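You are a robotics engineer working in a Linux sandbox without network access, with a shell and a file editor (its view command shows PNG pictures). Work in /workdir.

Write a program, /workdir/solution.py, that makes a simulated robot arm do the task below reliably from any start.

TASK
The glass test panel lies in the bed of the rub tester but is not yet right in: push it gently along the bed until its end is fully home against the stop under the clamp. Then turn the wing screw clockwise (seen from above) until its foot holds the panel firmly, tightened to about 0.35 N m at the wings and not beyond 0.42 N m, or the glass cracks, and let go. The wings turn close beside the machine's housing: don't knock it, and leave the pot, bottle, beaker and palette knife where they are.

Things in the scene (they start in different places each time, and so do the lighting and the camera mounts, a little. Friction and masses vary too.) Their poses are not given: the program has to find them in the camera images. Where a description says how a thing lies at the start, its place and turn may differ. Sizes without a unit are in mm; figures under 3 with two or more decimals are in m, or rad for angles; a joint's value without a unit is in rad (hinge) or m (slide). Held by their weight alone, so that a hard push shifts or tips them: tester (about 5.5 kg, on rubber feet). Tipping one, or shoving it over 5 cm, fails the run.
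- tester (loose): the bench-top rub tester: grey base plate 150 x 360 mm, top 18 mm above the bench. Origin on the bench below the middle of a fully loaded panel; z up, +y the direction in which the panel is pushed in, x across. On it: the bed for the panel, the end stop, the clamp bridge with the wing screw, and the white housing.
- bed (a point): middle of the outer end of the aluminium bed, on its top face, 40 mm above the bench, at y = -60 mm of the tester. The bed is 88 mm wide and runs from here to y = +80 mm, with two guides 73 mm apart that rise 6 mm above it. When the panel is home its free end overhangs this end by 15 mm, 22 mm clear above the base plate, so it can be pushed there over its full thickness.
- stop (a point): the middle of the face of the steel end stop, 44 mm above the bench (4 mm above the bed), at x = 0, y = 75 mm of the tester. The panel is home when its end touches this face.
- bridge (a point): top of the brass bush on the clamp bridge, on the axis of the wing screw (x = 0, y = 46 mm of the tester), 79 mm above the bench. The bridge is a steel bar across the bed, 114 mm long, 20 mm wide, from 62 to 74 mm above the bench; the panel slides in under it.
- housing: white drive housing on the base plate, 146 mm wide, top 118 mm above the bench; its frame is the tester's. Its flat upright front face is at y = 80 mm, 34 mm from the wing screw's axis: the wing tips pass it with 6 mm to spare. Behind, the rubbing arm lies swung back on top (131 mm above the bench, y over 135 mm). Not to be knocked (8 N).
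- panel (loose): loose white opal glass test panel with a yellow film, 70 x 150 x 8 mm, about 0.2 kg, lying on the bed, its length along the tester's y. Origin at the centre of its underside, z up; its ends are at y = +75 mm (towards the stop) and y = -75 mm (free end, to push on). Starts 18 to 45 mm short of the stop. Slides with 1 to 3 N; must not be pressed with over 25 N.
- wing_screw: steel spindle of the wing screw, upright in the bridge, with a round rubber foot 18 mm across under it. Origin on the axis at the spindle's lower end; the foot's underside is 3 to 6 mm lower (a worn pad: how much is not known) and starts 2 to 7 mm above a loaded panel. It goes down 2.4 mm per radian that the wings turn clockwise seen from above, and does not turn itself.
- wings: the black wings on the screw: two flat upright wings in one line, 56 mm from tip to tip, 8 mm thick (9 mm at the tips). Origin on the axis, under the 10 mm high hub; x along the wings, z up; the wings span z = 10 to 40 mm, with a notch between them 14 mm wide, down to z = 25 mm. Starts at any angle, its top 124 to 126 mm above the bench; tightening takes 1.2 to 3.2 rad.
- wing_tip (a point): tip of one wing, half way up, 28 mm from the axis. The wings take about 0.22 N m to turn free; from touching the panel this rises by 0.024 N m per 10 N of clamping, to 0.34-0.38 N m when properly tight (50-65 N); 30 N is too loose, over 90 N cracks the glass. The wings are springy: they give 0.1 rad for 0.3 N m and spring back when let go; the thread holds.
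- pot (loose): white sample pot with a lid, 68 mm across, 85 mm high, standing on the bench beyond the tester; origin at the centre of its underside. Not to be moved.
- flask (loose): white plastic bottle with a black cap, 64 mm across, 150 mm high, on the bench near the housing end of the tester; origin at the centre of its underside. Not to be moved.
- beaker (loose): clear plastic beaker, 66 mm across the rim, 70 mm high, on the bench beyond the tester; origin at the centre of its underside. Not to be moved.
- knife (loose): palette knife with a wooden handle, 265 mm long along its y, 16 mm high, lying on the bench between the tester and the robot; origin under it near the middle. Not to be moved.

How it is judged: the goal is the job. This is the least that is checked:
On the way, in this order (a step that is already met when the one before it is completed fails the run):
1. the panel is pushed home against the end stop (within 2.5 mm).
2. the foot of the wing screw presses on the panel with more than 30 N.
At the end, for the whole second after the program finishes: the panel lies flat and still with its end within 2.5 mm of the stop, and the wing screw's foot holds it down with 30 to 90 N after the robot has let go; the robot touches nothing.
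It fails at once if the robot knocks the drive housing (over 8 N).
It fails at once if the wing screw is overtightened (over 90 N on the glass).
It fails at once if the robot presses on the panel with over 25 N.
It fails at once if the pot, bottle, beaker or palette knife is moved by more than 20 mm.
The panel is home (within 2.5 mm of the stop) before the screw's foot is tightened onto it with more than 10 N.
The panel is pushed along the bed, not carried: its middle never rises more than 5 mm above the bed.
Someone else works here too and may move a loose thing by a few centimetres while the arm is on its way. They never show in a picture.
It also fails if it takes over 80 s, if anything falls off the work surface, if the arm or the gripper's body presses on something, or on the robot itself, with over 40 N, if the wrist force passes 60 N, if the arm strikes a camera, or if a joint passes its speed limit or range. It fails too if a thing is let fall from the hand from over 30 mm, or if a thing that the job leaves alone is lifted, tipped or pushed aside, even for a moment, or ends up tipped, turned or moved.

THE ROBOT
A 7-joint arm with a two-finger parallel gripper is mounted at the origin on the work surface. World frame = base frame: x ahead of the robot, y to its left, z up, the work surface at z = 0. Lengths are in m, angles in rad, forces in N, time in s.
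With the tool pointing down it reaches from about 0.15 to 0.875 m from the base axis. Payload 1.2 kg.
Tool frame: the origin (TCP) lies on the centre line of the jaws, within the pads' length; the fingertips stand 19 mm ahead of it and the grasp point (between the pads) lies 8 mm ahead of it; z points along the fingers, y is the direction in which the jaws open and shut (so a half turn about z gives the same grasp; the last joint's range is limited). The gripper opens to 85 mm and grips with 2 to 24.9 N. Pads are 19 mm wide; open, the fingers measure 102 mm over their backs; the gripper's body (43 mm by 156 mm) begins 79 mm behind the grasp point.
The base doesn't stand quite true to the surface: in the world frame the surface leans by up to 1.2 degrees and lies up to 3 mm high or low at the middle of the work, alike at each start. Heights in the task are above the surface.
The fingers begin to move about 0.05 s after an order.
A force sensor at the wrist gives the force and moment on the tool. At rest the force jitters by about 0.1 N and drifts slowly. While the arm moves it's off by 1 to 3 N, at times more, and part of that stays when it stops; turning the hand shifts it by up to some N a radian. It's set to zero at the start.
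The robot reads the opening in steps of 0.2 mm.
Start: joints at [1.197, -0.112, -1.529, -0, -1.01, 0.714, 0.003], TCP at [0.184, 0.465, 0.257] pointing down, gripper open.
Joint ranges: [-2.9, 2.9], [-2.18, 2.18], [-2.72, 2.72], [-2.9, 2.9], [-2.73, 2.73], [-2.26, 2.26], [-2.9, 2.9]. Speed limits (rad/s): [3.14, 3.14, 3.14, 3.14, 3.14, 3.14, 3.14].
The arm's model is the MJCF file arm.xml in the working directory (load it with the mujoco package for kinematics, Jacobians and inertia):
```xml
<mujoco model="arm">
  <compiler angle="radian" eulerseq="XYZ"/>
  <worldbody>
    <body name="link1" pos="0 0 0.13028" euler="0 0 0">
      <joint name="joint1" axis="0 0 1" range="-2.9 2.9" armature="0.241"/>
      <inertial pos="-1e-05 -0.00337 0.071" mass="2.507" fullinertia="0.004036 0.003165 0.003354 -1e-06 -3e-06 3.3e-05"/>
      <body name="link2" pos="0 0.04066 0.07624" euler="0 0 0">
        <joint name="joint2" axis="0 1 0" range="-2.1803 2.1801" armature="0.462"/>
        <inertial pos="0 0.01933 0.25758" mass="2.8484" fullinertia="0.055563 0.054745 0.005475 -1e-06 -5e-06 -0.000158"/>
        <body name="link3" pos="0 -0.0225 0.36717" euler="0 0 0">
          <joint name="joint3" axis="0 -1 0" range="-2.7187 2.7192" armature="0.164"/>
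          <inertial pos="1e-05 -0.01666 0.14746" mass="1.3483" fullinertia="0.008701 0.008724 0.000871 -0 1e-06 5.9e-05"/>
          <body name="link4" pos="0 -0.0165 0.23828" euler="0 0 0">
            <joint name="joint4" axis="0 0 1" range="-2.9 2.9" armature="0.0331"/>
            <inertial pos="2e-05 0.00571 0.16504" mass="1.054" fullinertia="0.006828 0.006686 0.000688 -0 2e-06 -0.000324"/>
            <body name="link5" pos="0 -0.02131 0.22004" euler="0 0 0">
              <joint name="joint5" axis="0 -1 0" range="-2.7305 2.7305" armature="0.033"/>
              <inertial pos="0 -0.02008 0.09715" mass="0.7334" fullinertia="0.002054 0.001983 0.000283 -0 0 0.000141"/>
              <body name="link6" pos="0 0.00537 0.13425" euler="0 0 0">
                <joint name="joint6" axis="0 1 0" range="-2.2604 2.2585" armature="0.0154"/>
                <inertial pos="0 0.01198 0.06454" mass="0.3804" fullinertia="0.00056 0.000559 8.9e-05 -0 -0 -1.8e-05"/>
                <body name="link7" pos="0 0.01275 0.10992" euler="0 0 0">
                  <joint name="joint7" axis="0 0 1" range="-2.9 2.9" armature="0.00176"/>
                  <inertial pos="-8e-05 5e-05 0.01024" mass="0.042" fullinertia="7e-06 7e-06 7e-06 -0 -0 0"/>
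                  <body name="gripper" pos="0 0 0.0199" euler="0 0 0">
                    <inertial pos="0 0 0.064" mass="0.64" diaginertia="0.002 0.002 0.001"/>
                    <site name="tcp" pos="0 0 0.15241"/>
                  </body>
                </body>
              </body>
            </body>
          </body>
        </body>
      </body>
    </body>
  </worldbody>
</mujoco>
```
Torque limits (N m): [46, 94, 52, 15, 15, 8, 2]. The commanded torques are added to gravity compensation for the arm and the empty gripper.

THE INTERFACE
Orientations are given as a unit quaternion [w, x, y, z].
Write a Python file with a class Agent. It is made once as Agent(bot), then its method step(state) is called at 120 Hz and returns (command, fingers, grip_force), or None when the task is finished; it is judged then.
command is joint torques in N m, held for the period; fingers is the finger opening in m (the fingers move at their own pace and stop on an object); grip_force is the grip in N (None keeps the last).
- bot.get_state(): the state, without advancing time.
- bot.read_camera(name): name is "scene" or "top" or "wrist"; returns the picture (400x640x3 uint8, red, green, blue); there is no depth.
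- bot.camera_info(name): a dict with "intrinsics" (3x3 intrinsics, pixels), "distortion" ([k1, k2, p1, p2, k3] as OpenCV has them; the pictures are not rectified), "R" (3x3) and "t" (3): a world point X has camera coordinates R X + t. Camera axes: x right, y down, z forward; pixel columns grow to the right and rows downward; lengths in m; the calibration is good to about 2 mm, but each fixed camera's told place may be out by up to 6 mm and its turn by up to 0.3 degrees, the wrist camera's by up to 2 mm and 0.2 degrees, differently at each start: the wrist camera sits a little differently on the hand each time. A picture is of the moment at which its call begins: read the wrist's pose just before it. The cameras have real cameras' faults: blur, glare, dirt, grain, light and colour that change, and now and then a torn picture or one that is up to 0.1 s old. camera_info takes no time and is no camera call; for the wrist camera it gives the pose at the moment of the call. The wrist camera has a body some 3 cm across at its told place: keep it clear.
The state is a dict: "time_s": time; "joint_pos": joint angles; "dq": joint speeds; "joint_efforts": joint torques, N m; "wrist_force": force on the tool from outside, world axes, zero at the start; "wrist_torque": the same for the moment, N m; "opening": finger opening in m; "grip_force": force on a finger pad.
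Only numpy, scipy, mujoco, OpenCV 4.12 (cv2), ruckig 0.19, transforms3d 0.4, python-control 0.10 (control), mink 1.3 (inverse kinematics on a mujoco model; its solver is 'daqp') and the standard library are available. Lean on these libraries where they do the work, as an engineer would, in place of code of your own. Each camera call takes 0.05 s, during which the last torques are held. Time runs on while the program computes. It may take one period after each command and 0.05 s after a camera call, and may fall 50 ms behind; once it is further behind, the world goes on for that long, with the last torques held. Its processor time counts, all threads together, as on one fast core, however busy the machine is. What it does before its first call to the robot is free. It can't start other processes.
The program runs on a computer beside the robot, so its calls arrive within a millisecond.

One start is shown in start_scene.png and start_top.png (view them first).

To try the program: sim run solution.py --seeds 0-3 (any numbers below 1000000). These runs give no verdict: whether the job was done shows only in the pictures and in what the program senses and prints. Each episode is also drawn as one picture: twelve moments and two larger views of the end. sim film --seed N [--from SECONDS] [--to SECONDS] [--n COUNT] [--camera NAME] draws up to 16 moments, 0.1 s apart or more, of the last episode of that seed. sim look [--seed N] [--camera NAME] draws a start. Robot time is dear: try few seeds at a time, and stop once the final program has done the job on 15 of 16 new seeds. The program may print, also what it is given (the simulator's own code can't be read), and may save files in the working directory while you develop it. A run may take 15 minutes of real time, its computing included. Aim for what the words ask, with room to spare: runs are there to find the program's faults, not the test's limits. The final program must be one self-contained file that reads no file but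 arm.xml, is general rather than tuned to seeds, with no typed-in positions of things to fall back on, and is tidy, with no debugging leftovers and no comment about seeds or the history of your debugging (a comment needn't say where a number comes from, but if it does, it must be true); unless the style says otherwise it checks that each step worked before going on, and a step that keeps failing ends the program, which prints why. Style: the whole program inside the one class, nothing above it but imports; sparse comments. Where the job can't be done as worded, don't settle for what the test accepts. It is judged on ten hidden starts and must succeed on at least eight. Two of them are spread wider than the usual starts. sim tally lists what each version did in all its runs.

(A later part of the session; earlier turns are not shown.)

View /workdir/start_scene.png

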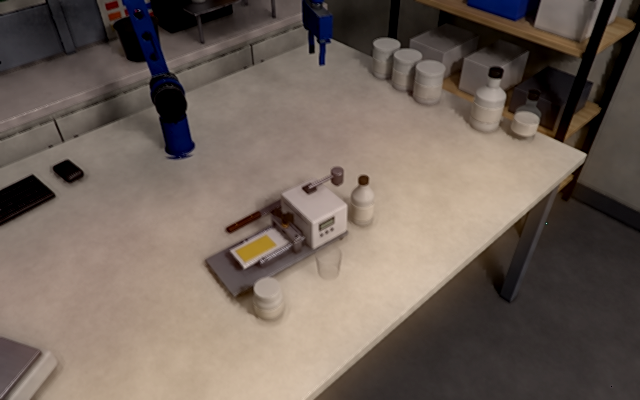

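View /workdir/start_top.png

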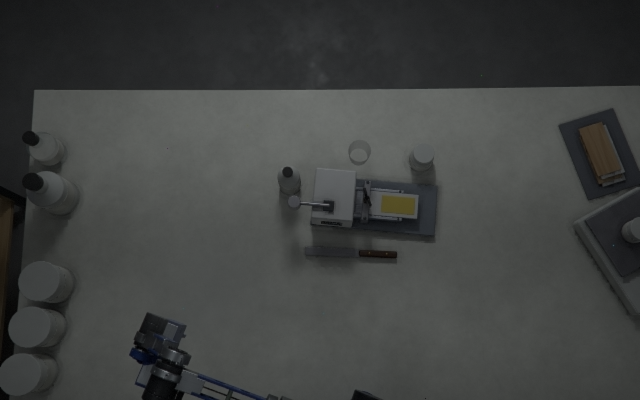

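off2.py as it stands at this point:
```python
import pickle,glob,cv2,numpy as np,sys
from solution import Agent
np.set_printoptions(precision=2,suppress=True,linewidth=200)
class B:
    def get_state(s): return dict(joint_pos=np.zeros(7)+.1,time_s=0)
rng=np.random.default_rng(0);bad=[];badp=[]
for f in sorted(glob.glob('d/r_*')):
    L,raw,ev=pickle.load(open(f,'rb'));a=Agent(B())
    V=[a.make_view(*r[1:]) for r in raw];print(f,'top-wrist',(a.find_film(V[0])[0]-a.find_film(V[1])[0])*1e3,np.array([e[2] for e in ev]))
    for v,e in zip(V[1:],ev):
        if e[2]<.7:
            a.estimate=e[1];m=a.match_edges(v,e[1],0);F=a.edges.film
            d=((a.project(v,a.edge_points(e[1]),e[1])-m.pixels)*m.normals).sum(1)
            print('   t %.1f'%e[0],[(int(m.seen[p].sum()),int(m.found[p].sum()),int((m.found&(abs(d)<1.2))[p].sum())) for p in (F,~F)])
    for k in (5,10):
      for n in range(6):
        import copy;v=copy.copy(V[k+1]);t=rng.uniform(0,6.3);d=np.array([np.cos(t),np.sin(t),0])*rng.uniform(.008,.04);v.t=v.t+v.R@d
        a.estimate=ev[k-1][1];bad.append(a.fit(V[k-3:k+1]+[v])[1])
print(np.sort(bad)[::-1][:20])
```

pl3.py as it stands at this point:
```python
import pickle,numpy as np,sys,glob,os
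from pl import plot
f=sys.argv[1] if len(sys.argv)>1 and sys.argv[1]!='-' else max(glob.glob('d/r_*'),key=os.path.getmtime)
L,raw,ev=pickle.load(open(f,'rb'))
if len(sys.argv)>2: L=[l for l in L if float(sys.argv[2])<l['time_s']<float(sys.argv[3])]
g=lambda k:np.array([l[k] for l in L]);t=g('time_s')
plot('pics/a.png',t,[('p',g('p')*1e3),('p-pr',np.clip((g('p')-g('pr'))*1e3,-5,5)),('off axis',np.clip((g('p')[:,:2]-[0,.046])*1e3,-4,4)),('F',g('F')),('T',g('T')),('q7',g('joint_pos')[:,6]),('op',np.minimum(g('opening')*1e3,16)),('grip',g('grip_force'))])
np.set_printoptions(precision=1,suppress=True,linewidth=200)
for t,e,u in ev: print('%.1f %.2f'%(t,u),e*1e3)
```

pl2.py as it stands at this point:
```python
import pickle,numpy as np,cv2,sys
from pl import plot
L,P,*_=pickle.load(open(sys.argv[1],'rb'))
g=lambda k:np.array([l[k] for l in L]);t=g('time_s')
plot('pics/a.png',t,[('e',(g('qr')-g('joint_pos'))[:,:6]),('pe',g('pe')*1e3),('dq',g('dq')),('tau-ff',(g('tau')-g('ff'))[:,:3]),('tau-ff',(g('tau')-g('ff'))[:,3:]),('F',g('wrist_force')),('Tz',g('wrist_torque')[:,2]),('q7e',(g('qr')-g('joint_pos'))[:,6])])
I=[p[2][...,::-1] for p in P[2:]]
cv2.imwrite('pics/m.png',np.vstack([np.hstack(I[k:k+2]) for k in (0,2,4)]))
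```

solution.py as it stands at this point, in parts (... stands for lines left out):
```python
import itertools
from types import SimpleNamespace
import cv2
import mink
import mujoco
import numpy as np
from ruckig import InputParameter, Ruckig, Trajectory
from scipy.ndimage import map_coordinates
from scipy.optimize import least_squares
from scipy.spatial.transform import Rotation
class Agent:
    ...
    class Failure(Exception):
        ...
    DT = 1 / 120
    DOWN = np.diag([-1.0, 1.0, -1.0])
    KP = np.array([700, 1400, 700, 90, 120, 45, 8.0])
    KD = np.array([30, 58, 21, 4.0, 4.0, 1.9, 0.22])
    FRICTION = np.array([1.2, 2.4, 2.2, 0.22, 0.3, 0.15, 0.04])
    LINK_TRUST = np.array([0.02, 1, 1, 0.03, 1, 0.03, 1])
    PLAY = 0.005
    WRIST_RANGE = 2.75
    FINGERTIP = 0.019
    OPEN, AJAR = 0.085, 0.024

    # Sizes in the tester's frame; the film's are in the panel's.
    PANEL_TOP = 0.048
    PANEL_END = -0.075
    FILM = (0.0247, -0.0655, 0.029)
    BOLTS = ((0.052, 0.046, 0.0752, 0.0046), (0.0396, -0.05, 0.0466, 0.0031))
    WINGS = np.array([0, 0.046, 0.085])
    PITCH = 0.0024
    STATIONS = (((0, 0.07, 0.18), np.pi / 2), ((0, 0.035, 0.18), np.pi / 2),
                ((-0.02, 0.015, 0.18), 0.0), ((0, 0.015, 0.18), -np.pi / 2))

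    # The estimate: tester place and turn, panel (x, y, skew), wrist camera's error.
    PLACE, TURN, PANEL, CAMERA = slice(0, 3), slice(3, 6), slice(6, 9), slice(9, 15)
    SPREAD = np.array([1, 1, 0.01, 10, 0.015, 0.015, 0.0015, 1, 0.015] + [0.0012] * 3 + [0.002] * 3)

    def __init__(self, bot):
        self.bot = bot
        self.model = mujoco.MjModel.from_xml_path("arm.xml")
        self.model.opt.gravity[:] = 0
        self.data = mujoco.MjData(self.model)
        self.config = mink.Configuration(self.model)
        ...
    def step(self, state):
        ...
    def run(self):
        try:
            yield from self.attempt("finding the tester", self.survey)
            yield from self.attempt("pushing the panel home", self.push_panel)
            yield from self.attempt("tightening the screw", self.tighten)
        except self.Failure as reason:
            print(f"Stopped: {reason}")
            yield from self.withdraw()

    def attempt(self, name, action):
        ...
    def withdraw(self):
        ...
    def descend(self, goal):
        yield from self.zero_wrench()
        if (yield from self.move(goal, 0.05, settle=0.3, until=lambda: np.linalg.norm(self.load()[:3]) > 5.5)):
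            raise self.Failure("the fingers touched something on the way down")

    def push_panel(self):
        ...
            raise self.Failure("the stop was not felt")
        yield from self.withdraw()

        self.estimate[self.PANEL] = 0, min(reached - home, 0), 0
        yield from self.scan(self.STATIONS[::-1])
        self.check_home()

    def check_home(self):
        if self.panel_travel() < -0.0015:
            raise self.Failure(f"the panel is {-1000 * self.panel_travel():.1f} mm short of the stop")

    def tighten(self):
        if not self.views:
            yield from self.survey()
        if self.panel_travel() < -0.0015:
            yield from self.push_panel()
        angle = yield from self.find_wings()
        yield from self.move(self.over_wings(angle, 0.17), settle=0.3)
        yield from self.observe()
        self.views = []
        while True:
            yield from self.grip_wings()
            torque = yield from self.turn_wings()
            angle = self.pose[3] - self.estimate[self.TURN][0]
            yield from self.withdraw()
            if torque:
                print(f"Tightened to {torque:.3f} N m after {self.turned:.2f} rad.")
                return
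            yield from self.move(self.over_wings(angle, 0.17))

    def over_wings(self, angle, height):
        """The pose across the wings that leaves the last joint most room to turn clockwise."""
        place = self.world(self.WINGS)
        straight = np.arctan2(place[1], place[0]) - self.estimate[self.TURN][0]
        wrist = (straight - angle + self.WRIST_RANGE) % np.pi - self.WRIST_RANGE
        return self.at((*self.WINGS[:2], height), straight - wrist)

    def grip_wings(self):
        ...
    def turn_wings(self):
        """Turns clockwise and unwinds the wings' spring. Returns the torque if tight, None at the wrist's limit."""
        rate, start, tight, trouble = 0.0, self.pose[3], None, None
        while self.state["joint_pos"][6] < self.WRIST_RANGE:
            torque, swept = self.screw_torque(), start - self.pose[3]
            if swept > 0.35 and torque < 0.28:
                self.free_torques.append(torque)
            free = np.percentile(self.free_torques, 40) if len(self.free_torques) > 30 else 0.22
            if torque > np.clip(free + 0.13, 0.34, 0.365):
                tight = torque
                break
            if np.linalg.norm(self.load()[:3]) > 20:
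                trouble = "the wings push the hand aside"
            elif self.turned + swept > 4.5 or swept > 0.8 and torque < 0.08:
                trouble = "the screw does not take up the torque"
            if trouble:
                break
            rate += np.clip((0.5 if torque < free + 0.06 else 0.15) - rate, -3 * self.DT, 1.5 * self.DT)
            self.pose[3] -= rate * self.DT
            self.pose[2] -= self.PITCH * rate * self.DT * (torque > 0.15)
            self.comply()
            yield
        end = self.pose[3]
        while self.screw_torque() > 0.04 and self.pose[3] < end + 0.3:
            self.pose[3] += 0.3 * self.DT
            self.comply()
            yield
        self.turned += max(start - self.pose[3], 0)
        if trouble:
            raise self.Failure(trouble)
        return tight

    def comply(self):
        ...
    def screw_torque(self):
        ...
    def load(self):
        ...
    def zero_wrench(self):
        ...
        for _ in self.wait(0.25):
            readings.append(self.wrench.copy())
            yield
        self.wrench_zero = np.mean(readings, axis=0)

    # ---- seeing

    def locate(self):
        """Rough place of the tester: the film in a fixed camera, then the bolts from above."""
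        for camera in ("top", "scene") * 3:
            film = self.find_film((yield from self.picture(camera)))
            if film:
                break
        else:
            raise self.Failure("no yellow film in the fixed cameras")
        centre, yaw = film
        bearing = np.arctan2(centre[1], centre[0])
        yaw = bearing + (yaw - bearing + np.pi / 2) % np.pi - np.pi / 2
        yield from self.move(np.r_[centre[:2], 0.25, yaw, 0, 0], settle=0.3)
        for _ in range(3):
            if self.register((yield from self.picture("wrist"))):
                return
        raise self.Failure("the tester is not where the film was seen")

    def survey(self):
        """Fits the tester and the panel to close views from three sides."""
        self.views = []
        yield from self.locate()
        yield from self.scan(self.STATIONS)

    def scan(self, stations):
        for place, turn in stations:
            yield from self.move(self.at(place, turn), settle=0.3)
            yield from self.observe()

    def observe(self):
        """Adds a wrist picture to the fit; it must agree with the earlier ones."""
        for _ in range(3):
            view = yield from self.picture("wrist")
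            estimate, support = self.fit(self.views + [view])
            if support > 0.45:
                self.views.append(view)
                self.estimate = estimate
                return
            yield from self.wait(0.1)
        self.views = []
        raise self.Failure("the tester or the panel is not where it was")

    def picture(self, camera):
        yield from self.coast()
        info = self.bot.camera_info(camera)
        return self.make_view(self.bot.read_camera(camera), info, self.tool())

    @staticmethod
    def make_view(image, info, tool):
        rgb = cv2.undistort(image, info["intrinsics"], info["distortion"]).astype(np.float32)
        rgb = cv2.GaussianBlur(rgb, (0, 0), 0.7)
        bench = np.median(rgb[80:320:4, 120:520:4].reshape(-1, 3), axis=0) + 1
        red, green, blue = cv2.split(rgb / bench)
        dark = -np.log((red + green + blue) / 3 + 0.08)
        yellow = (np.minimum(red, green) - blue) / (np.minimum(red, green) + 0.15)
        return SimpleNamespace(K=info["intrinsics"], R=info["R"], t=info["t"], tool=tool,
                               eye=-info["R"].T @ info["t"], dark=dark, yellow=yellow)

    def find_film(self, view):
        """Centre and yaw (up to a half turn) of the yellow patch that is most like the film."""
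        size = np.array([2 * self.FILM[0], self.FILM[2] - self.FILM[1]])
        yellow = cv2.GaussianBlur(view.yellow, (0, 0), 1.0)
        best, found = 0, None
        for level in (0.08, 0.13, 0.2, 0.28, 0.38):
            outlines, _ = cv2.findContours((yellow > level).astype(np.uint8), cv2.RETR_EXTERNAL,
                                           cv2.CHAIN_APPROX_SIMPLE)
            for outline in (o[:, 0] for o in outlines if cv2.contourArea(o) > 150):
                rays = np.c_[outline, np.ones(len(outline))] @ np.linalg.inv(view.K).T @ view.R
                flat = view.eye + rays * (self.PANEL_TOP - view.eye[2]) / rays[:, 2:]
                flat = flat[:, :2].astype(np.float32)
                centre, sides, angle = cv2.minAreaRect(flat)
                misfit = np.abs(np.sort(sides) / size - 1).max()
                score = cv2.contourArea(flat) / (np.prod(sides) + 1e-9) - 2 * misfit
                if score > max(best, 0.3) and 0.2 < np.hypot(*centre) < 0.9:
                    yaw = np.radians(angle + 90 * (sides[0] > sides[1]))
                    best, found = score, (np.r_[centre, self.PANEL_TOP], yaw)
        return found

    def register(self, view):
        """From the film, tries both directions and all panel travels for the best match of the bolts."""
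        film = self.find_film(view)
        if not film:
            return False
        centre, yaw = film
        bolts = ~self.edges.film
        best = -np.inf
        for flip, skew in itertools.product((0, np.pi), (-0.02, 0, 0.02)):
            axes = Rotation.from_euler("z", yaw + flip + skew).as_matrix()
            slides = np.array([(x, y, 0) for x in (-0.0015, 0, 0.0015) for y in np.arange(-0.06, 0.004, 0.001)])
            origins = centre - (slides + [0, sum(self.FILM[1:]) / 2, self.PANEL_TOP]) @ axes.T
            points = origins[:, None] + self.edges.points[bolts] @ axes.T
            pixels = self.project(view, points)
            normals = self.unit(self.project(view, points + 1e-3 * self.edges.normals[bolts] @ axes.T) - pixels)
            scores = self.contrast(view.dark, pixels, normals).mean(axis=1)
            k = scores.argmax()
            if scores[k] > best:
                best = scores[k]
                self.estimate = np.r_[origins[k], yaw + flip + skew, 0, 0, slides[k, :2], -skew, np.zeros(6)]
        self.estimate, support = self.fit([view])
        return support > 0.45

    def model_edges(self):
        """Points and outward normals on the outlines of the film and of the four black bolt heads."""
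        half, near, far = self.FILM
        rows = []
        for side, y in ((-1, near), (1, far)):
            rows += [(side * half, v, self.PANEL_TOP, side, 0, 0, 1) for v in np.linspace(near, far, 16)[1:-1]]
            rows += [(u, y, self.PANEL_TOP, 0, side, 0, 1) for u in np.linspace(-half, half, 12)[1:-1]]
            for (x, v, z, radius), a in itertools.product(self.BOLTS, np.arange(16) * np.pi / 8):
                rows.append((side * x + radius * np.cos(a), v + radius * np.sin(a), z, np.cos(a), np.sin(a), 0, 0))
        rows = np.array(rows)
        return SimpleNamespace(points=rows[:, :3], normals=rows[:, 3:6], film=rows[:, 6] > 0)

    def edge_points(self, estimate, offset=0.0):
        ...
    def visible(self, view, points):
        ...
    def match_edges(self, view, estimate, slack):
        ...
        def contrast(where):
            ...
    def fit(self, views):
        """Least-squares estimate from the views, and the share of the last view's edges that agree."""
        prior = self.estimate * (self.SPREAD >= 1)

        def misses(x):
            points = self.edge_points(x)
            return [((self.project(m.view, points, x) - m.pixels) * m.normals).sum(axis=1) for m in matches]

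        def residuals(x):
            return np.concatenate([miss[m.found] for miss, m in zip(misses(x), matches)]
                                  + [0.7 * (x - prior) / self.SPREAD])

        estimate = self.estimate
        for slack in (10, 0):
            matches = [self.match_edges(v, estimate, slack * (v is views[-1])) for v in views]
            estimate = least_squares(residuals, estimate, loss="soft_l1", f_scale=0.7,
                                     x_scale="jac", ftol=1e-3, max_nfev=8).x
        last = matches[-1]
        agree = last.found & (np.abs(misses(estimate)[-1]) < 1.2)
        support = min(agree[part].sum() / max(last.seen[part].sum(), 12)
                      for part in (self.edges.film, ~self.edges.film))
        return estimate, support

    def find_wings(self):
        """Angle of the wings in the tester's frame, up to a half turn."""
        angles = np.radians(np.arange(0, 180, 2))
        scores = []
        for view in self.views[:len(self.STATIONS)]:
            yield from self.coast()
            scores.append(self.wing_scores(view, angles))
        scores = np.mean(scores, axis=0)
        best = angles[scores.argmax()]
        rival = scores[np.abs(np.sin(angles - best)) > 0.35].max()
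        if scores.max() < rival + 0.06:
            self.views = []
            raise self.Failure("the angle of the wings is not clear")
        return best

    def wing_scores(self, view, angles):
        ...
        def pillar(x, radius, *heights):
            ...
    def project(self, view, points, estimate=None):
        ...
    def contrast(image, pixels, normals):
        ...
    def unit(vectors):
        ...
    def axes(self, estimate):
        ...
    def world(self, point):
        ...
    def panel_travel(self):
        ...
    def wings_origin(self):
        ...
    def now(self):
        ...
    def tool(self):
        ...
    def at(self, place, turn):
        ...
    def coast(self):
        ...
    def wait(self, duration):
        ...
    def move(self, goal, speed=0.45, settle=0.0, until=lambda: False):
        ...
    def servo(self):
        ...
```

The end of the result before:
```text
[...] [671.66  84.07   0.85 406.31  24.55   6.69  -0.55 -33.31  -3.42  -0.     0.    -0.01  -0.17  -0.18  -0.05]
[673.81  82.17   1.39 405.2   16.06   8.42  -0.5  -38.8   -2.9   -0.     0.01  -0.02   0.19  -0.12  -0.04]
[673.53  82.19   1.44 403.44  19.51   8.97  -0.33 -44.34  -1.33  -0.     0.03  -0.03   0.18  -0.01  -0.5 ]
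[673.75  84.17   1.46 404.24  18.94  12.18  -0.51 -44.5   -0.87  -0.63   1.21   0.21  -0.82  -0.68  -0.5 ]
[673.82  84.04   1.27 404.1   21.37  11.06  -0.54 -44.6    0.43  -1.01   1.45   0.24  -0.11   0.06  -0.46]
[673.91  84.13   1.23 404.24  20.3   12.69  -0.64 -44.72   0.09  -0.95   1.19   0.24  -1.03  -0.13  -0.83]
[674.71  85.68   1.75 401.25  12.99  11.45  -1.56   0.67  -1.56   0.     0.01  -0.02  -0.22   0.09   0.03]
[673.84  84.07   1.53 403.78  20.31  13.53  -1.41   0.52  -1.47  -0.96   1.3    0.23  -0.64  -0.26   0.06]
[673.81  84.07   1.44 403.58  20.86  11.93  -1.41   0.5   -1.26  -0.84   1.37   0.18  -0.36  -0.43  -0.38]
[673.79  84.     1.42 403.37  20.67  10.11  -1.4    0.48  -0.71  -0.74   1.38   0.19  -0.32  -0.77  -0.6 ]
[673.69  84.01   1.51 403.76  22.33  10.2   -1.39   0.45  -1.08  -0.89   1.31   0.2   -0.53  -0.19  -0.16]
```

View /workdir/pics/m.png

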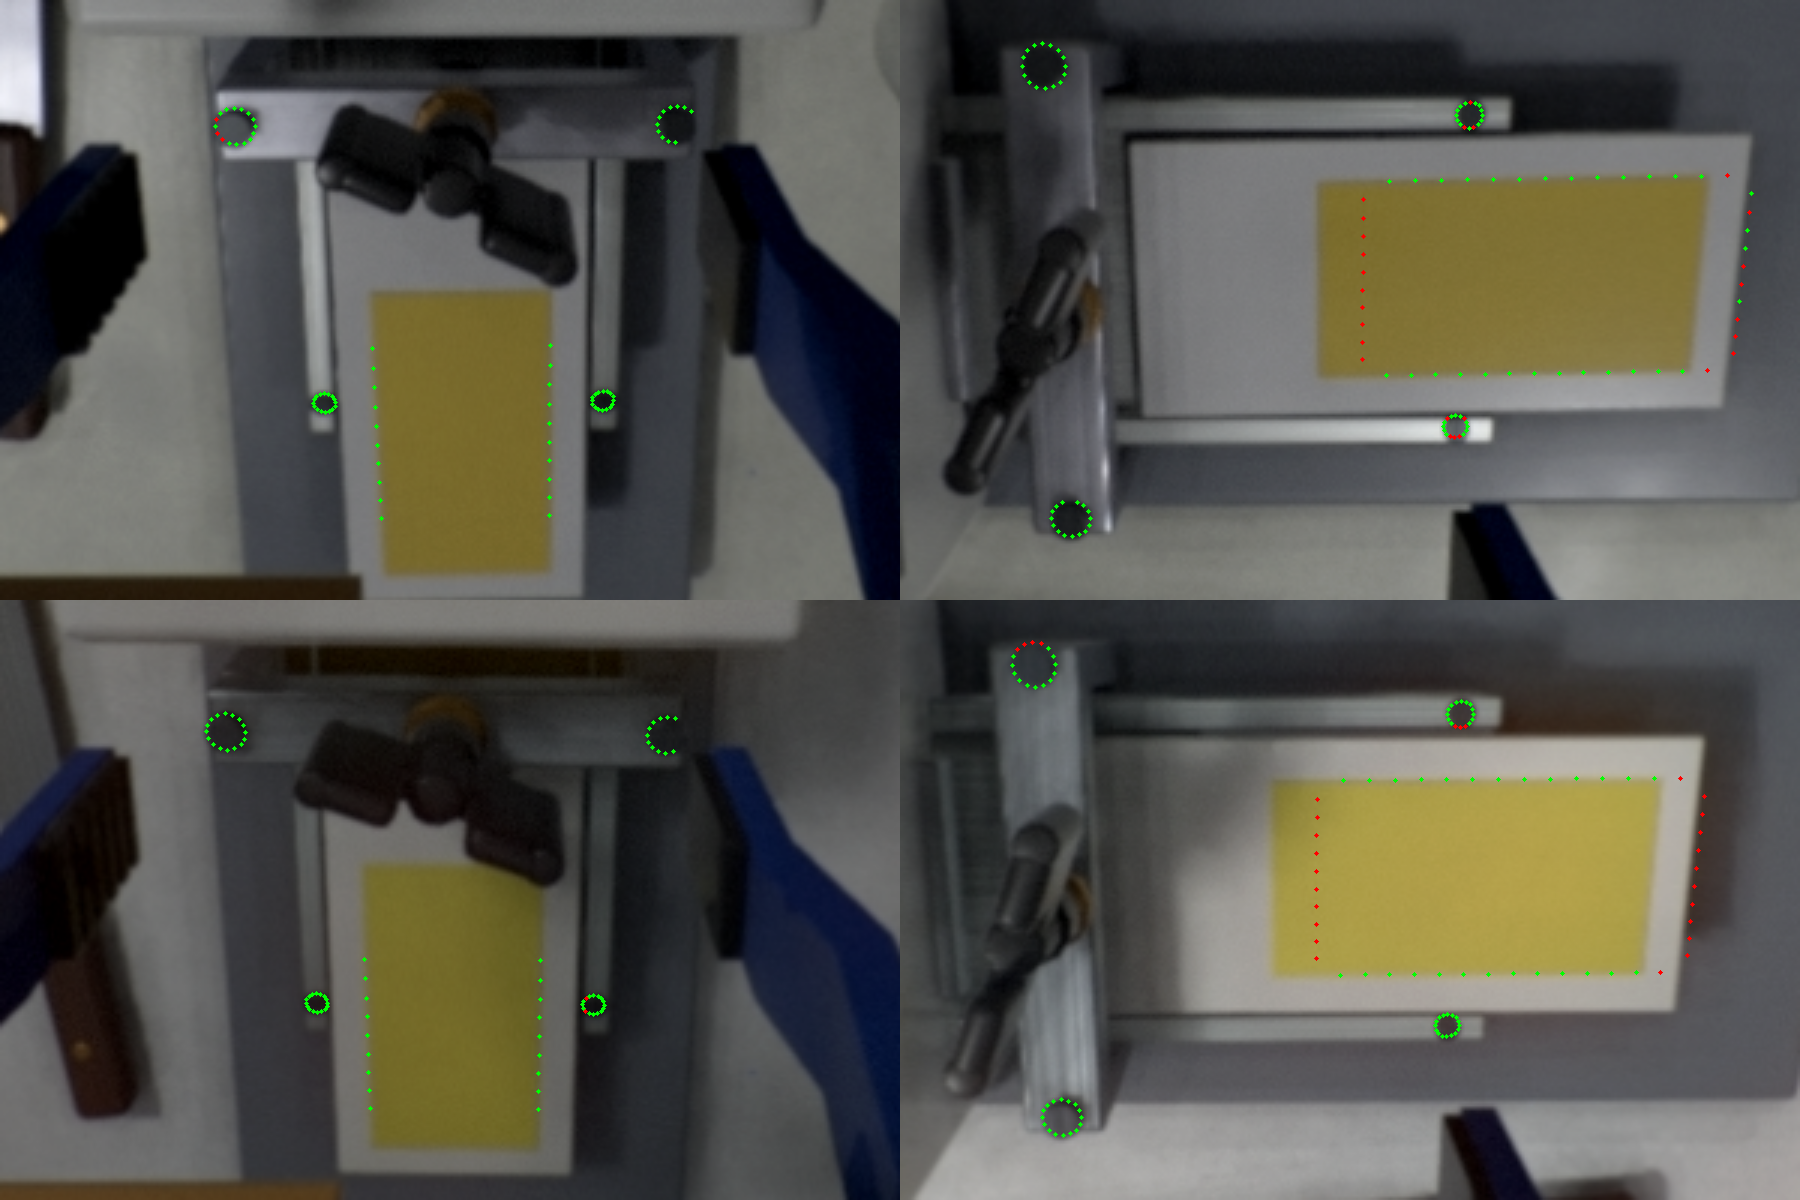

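```bash
cd /workdir; python - <<'E'
s=open('solution.py').read()
def rep(a,b):
    global s
    assert a in s,a
    s=s.replace(a,b)
rep("    SPREAD = np.array([1, 1, 0.01, 10, 0.015, 0.015, 0.0015, 1, 0.015] + [0.0012] * 3 + [0.002] * 3)\n",
"""    # Each entry is expected within SPREAD of zero or, where CARRIED, of its last value.
    SPREAD = np.array([0.1, 0.1, 0.01, 1, 0.015, 0.015, 0.0015, 0.005, 0.015] + [0.0012] * 3 + [0.002] * 3)
    CARRIED = np.isin(np.arange(15), (0, 1, 3, 7))
""")
rep("self.estimate * (self.SPREAD >= 1)","self.estimate * self.CARRIED")
rep("""        self.estimate, support = self.fit([view])
        return support > 0.45
""","""        return self.accept(view)
""")
rep("""            view = yield from self.picture("wrist")
            estimate, support = self.fit(self.views + [view])
            if support > 0.45:
                self.views.append(view)
                self.estimate = estimate
                return
""","""            if self.accept((yield from self.picture("wrist"))):
                return
""")
rep("""    def picture(self""","""    def accept(self, view):
        estimate, support = self.fit(self.views + [view])
        if support < 0.45:
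            return False
        self.views.append(view)
        self.estimate = estimate
        return True

    def picture(self""")
rep("""        support = min(agree[part].sum() / max(last.seen[part].sum(), 12)
                      for part in (self.edges.film, ~self.edges.film))
""","""        parts = [self.edges.film, ~self.edges.film]
        if last.seen[self.edges.ends].sum() >= 8:
            parts.append(self.edges.ends)
        support = min(agree[part].sum() / max(last.seen[part].sum(), 8) for part in parts)
""")
rep("""        return SimpleNamespace(points=rows[:, :3], normals=rows[:, 3:6], film=rows[:, 6] > 0)""",
"""        film = rows[:, 6] > 0
        return SimpleNamespace(points=rows[:, :3], normals=rows[:, 3:6], film=film, ends=film & (rows[:, 4] != 0))""")
rep("for view in self.views[:len(self.STATIONS)]:","for view in self.views:")
rep("np.arange(-0.06, 0.004, 0.001)","np.arange(-0.075, 0.004, 0.001)")
rep("""self.tighten)
""","""self.tighten)
            yield from self.attempt("checking the result", self.inspect)
            print("Done: the panel is home and clamped.")
""")
rep("""    def over_wings(""","""    def inspect(self):
        self.views = []
        yield from self.locate()
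        self.check_home()

    def over_wings(""")
rep("torque < 0.28","torque < 0.3")
rep("self.move(goal, 0.05, settle","self.move(goal, 0.035, settle")
rep("""        if self.panel_travel() < -0.0015:
            raise""","""        if not self.is_home():
            raise""")
rep("""        if self.panel_travel() < -0.0015:
            yield""","""        if not self.is_home():
            yield""")
rep("""    def check_home(self)""","""    def is_home(self):
        return self.panel_travel() > -0.0015

    def check_home(self)""")
open('solution.py','w').write(s)
E
cat > off2.py <<'E'
import pickle,glob,cv2,numpy as np,sys,copy
from solution import Agent
np.set_printoptions(precision=2,suppress=True,linewidth=200)
class B:
    def get_state(s): return dict(joint_pos=np.zeros(7)+.1,time_s=0)
rng=np.random.default_rng(0);bad=[]
for f in sorted(glob.glob('d/r_*')):
    L,raw,ev=pickle.load(open(f,'rb'));a=Agent(B())
    V=[a.make_view(*r[1:]) for r in raw];a.register(V[1]);o=[]
    for k in range(2,12):
        if k==7: a.views=[];a.estimate[6:9]=0
        if k in (6,11):
          for n in range(8):
            v=copy.copy(V[k]);t=rng.uniform(0,6.3);r=rng.uniform(.008,.04);v.t=v.t+v.R@np.array([np.cos(t),np.sin(t),0])*r
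            bad.append((a.fit(a.views+[v])[1],r*1e3))
        a.estimate,s=a.fit(a.views+[V[k]]);a.views.append(V[k]);o.append((s,a.estimate[7]*1e3))
    print(f,np.array(o).T,sep='\n')
print(np.array(sorted(bad)[::-1][:8]).T)
E
OMP_NUM_THREADS=1 python off2.py
```

```text
d/r_437_-102.pk
[[  0.8    0.81   0.78   0.85   0.84   0.93   0.87   0.86   0.87   0.83]
 [-42.94 -42.91 -42.88 -42.88 -42.84  -0.02  -0.04  -0.06  -0.02  -0.05]]
d/r_499_-85.pk
[[  0.89   0.91   0.86   0.9    0.91   0.87   0.93   0.94   0.88   0.92]
 [-19.89 -19.85 -19.96 -20.02 -19.91   0.42   0.38   0.31   0.32   0.35]]
d/r_514_78.pk
[[  0.92   0.94   0.88   0.83   0.69   0.86   0.9    0.92   0.86   0.93]
 [-18.36 -18.42 -18.36 -18.37 -18.25   0.37   0.32   0.33   0.35   0.34]]
d/r_538_-2.pk
[[  0.9    0.88   0.92   0.88   0.84   0.93   0.9    0.92   0.92   0.92]
 [-34.77 -34.74 -34.68 -34.59 -34.66   0.02  -0.07  -0.12  -0.11  -0.11]]
d/r_561_-49.pk
[[  0.88   0.89   0.88   0.93   0.75   0.95   0.92   0.95   0.92   0.98]
 [-18.16 -18.07 -18.11 -18.08 -17.99   0.38   0.38   0.38   0.38   0.35]]
d/r_616_-79.pk
[[  0.89   0.89   0.9    0.93   0.91   0.88   0.86   0.86   0.85   0.69]
 [-19.83 -19.87 -19.82 -19.76 -19.8   -0.05  -0.17  -0.16  -0.19  -0.17]]
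d/r_671_84.pk
[[  0.85   0.83   0.84   0.85   0.75   0.88   0.86   0.84   0.88   0.89]
 [-33.29 -33.17 -33.34 -33.39 -33.29   0.63   0.53   0.5    0.49   0.46]]
[[ 0.44  0.31  0.24  0.12  0.11  0.1   0.06  0.04]
 [ 8.53 13.62 30.48 37.12 10.25 22.72 38.97  8.51]]
```

```bash
cd /workdir; cat solution.py wrap.txt > devA.py; cat >> devA.py <<'E'
    def over_wings(s,a,h):
        p=super().over_wings(a,h)
        if s.turned==0: p[3]-=np.pi
        return p
E
cat solution.py wrap.txt > devB.py; cat >> devB.py <<'E'
    def picture(s,c):
        v=yield from super().picture(c)
        if s.now()<9.7: v.t=v.t+v.R@[.02,-.022,0];v.eye=-v.R.T@v.t
        return v
    def find_wings(s):
        a=yield from super().find_wings()
        if not hasattr(s,'once'):
            s.once=1;d=np.array([-.015,.025,0]);s.estimate[:3]+=d
            for v in s.views: v.t=v.t-v.R@d;v.eye=v.eye+d
        return a
E
sim run devA.py --seeds 4 | grep -v drawn;  python pl3.py - 27 80 >/dev/null; sim run devB.py --seeds 23| grep -v drawn
```

View /workdir/pics/a.png

```text
seed 4: ran (52.17 s, 0.26 s of it while the program computed)
  peaks (forces smoothed over 0.04 s; joint_speed as a share of its limit): {'wrist_N': 7.96, 'joint_speed': 0.6}
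  printed:
    travel after push 0.03
    Tightened to 0.357 N m after 2.07 rad.
    travel after push 0.06
    Done: the panel is home and clamped.
    start 538 -3 yaw -22 travel -35 | min support 0.81 | wings [166 166 166 166] 0.63 vs 0.19 free 0.225
    d/r_538_-2.pk
1 run
seed 23: ran (63.97 s, 0.36 s of it while the program computed)
  peaks (forces smoothed over 0.04 s; joint_speed as a share of its limit): {'wrist_N': 8.21, 'joint_speed': 0.59}
  printed:
    10.5 s, pushing the panel home: the tester or the panel is not where it was
    travel after push 0.04
    39.3 s, tightening the screw: the tester or the panel is not where it was
    Tightened to 0.361 N m after 1.21 rad.
    travel after push 0.12
    Done: the panel is home and clamped.
    start 622 123 yaw -20 travel -22 | min support 0.00 | wings [32 32 32 32] 0.62 vs 0.13 free 0.230
    d/r_621_122.pk
1 run
```

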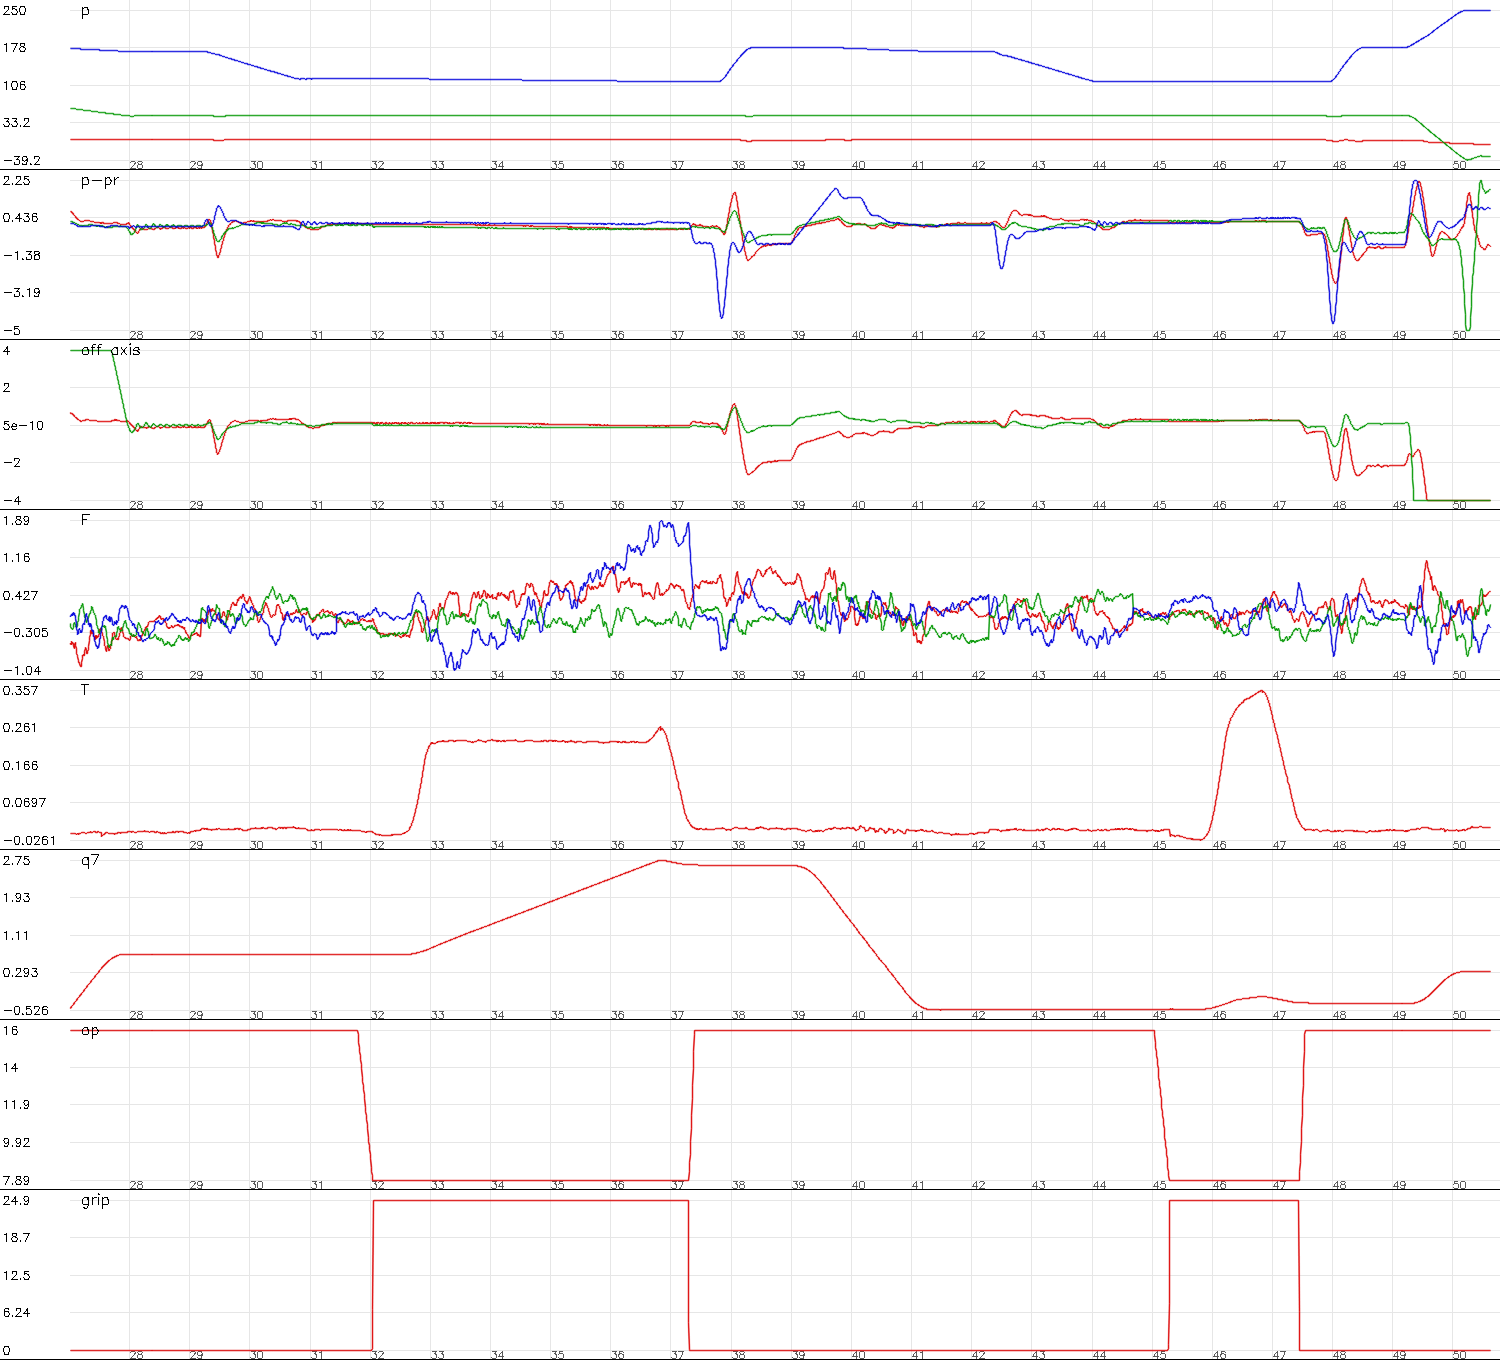

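```bash
cd /workdir; python - <<'E'
s=open('solution.py').read()
a=s.index("    def locate(self)");b=s.index("    def survey(self)")
s=s[:a]+'''    def locate(self):
        """Starts a new fit with a wide wrist view from above where the film was last seen."""
        self.views = []
        for camera in ("top", "scene") * 3:
            if not self.film:
                self.film = self.find_film((yield from self.picture(camera)))
        if not self.film:
            raise self.Failure("no yellow film in the fixed cameras")
        centre, yaw = self.film
        bearing = np.arctan2(centre[1], centre[0])
        yaw = bearing + (yaw - bearing + np.pi / 2) % np.pi - np.pi / 2
        yield from self.move(np.r_[centre[:2], 0.25, yaw, 0, 0], settle=0.3)
        for _ in range(3):
            view = yield from self.picture("wrist")
            self.film = self.find_film(view)
            if self.film and self.register(view):
                return
            yield from self.wait(0.1)
        raise self.Failure("the tester is not where the film was seen")

'''+s[b:]
def rep(a,b):
    global s
    assert a in s,a
    s=s.replace(a,b)
rep("        self.views = []\n        yield from self.locate()","        yield from self.locate()")
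rep("""        film = self.find_film(view)
        if not film:
            return False
        centre, yaw = film
""","""        centre, yaw = self.film
""")
rep("        self.views = []\n        self.turned","        self.film = None\n        self.views = []\n        self.turned")
rep("    # Sizes in the tester's frame; the film's are in the panel's.\n","    # In the tester's frame, with the panel home. FILM: half width and both ends; BOLTS: |x|, y, z, radius.\n")
rep("    STATIONS =","    # Where the hand goes, and how it is turned, for the close views.\n    STATIONS =")
open('solution.py','w').write(s)
E
for s in $(seq 30 59); do sim look --seed $s --camera top >/dev/null; done
cat > off4.py <<'E'
import pickle,glob,cv2,numpy as np
from solution import Agent
class B:
    def get_state(s): return dict(joint_pos=np.zeros(7)+.1,time_s=0)
a=Agent(B());info=pickle.load(open('d/r_538_-2.pk','rb'))[1][0][2];T=[]
for f in sorted(glob.glob('pics/look_*.png')):
    im=cv2.imread(f);v=a.make_view(im[...,::-1].copy(),info,None);r=a.find_film(v)
    if r is None: print(f,'none')
    else:
        d=np.array([-np.sin(r[1]),np.cos(r[1]),0])*.047;p=a.project(v,np.array([r[0]-d,r[0]+d])).astype(int).tolist();cv2.line(im,p[0],p[1],(0,0,255),1)
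    T.append(im[90:310,220:490])
cv2.imwrite('pics/m.png',np.vstack([np.hstack(T[k:k+7]) for k in range(0,42,7)]))
E
python off4.py
```

View /workdir/pics/m.png

```text
pics/look_22.png none
```

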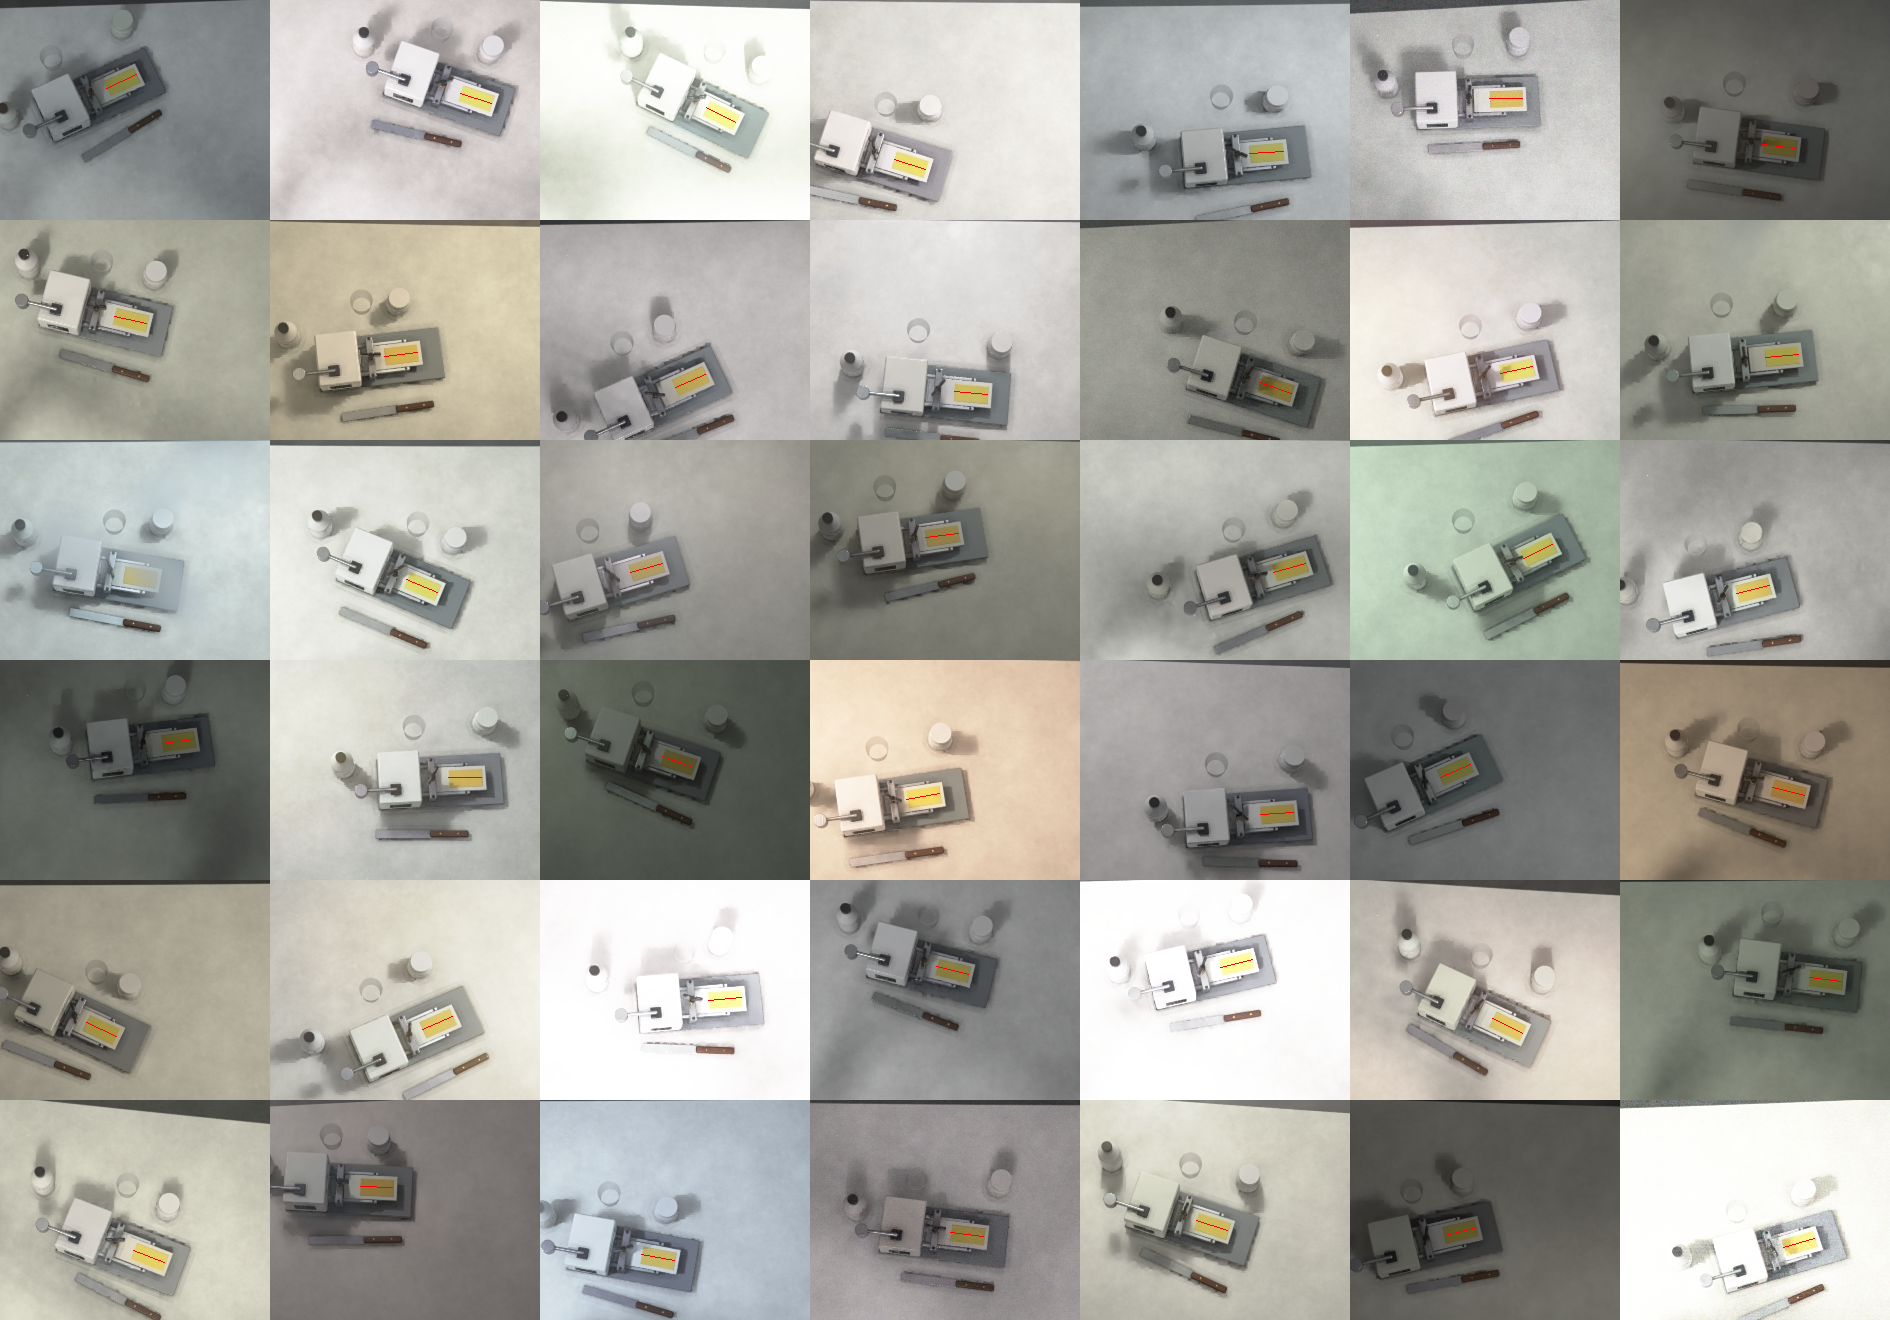

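```bash
cd /workdir; python - <<'E'
s=open('solution.py').read()
def rep(a,b):
    global s
    assert a in s,a
    s=s.replace(a,b)
rep("(0.08, 0.13, 0.2, 0.28, 0.38)","(0.06, 0.1, 0.15, 0.22, 0.32, 0.45, 0.6)")
rep("yellow = (np.minimum(red, green) - blue)","yellow = 1.6 * (np.minimum(red, green) - blue)")
a=s.index("    def observe(self)");b=s.index("    def accept(")
s=s[:a]+'''    def observe(self):
        """Adds a wrist picture to the fit; it must agree with the earlier ones."""
        station = self.pose.copy()
        for dodge in self.dodges(station):
            yield from dodge
            if self.accept((yield from self.picture("wrist"))):
                if not np.allclose(self.pose, station):
                    yield from self.move(station)
                return
        self.views = []
        raise self.Failure("the tester or the panel is not where it was")

    def dodges(self, station):
        """Moves to make before each try at a picture; the last gets past glare or dirt on the lens."""
        forward = 0.04 * np.array([np.cos(station[3]), np.sin(station[3])])
        return (self.wait(0), self.wait(0.1), self.move(station + np.r_[-forward, 0.01, 0, 0, 0], settle=0.3))

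'''+s[b:]
rep('''        for _ in range(3):
            view = yield from self.picture("wrist")
''','''        for dodge in self.dodges(self.pose.copy()):
            yield from dodge
            view = yield from self.picture("wrist")
''')
rep('''                return
            yield from self.wait(0.1)
''','''                return
''')
open('solution.py','w').write(s)
E
python off4.py; OMP_NUM_THREADS=1 python off2.py | tail -8
cat > off5.py <<'E'
import pickle,glob,cv2,numpy as np
from solution import Agent
np.set_printoptions(precision=2,suppress=True,linewidth=200)
class B:
    def get_state(s): return dict(joint_pos=np.zeros(7)+.1,time_s=0)
rng=np.random.default_rng(0);Y,X=np.mgrid[:400,:640]
for f in sorted(glob.glob('d/r_*')):
  L,raw,ev=pickle.load(open(f,'rb'))
  if len(ev)>12: continue
  for n in range(3):
    a=Agent(B());c=rng.uniform([240,130],[400,320]);w=.7*np.exp(-((X-c[0])**2+(Y-c[1])**2)/2/55**2)[...,None]
    def sm(im):
        im=im*(1-w)+w*(.3*cv2.GaussianBlur(im,(0,0),4)+.7*1.1*np.median(im,axis=(0,1)));return np.uint8(np.clip(im+rng.normal(0,2,im.shape),0,255))
    V=[a.make_view(sm(r[1]),*r[2:]) for r in raw[:12]];a.film=a.find_film(V[1])
    if not a.film or not a.register(V[1]): print(f,'wide view fails',bool(a.film));continue
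    o=[]
    for k in range(2,12):
        if k==7: a.views=[];a.estimate[6:9]=0
        a.estimate,s=a.fit(a.views+[V[k]]);a.views.append(V[k]);o.append(s)
    A=np.arange(0,180,2);S=np.mean([a.wing_scores(v,np.radians(A)) for v in a.views[:4]],0);k=S.argmax()
    print(f,np.array(o),(a.estimate-ev[10][1])[[0,1,2,7]]*1e3,A[k],'%.2f'%(S.max()-S[abs(np.sin(np.radians(A-A[k])))>.35].max()))
E
OMP_NUM_THREADS=1 python off5.py
```

```text
d/r_437_-102.pk [0.85 0.81 0.8  0.85 0.88 0.93 0.85 0.84 0.88 0.83] [ 0.03  0.05  0.04 -0.01] 154 0.44
d/r_437_-102.pk [0.87 0.8  0.78 0.86 0.81 0.91 0.87 0.89 0.87 0.85] [-0.03 -0.08  0.01  0.  ] 154 0.42
d/r_437_-102.pk [0.83 0.83 0.79 0.86 0.84 0.95 0.84 0.86 0.9  0.81] [0.05 0.02 0.23 0.02] 154 0.45
d/r_499_-85.pk [0.89 0.88 0.84 0.89 0.78 0.87 0.9  0.88 0.85 0.89] [-0.02  0.    0.02  0.03] 12 0.17
d/r_499_-85.pk [0.89 0.91 0.83 0.86 0.91 0.87 0.9  0.92 0.88 0.84] [-0.06 -0.01 -0.03 -0.03] 12 0.21
d/r_499_-85.pk [0.85 0.89 0.83 0.92 0.81 0.87 0.93 0.89 0.88 0.89] [-0.07  0.03  0.18  0.09] 12 0.18
d/r_514_78.pk [0.8  0.86 0.89 0.81 0.66 0.86 0.9  0.91 0.86 0.93] [-0.02  0.11  0.27 -0.01] 40 0.26
d/r_514_78.pk [0.77 0.86 0.86 0.85 0.66 0.86 0.9  0.9  0.9  0.93] [-0.1 -0.   0.   0. ] 40 0.28
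d/r_514_78.pk [0.8  0.83 0.87 0.83 0.66 0.86 0.9  0.92 0.83 0.93] [-0.07  0.    0.03 -0.02] 40 0.27
d/r_538_-2.pk [0.9  0.89 0.89 0.88 0.81 0.93 0.89 0.94 0.92 0.85] [ 0.02  0.06  0.07 -0.06] 166 0.43
d/r_538_-2.pk [0.9  0.89 0.86 0.88 0.81 0.9  0.9  0.94 0.92 0.87] [-0.05  0.09  0.12 -0.11] 166 0.44
d/r_538_-2.pk [0.9  0.89 0.89 0.88 0.81 0.9  0.9  0.94 0.92 0.87] [-0.01  0.11  0.23 -0.02] 166 0.40
d/r_561_-49.pk [0.88 0.84 0.87 0.89 0.81 0.95 0.9  0.91 0.93 0.95] [ 0.08 -0.01  0.18  0.07] 44 0.36
d/r_561_-49.pk [0.83 0.84 0.89 0.91 0.78 0.95 0.92 0.9  0.9  0.95] [ 0.02  0.05  0.03 -0.03] 44 0.30
d/r_561_-49.pk [0.87 0.88 0.8  0.93 0.78 0.95 0.92 0.95 0.95 0.88] [ 0.02 -0.04  0.12  0.07] 44 0.35
d/r_616_-79.pk [0.88 0.84 0.87 0.93 0.88 0.88 0.84 0.89 0.83 0.73] [ 0.08 -0.    0.07 -0.03] 122 0.45
d/r_616_-79.pk [0.9  0.91 0.92 0.89 0.91 0.86 0.85 0.88 0.85 0.69] [ 0.09 -0.08  0.08  0.07] 122 0.49
d/r_616_-79.pk [0.89 0.84 0.87 0.93 0.91 0.88 0.8  0.83 0.83 0.69] [ 0.12  0.01  0.13 -0.07] 122 0.49
d/r_671_84.pk [0.81 0.77 0.86 0.81 0.75 0.85 0.86 0.8  0.88 0.88] [-0.01 -0.04 -0.01 -0.04] 160 0.25
d/r_671_84.pk [0.81 0.83 0.8  0.81 0.72 0.86 0.88 0.81 0.86 0.89] [-0.01  0.06  0.17 -0.03] 160 0.24
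d/r_671_84.pk [0.81 0.73 0.78 0.8  0.78 0.86 0.83 0.81 0.86 0.89] [ 0.09 -0.02 -0.09 -0.08] 160 0.26
Traceback (most recent call last):
  File "/workdir/off2.py", line 9, in <module>
    V=[a.make_view(*r[1:]) for r in raw];a.register(V[1]);o=[]
                                         ~~~~~~~~~~^^^^^^
  File "/workdir/solution.py", line 354, in register
    centre, yaw = self.film
    ^^^^^^^^^^^
TypeError: cannot unpack non-iterable NoneType object
```

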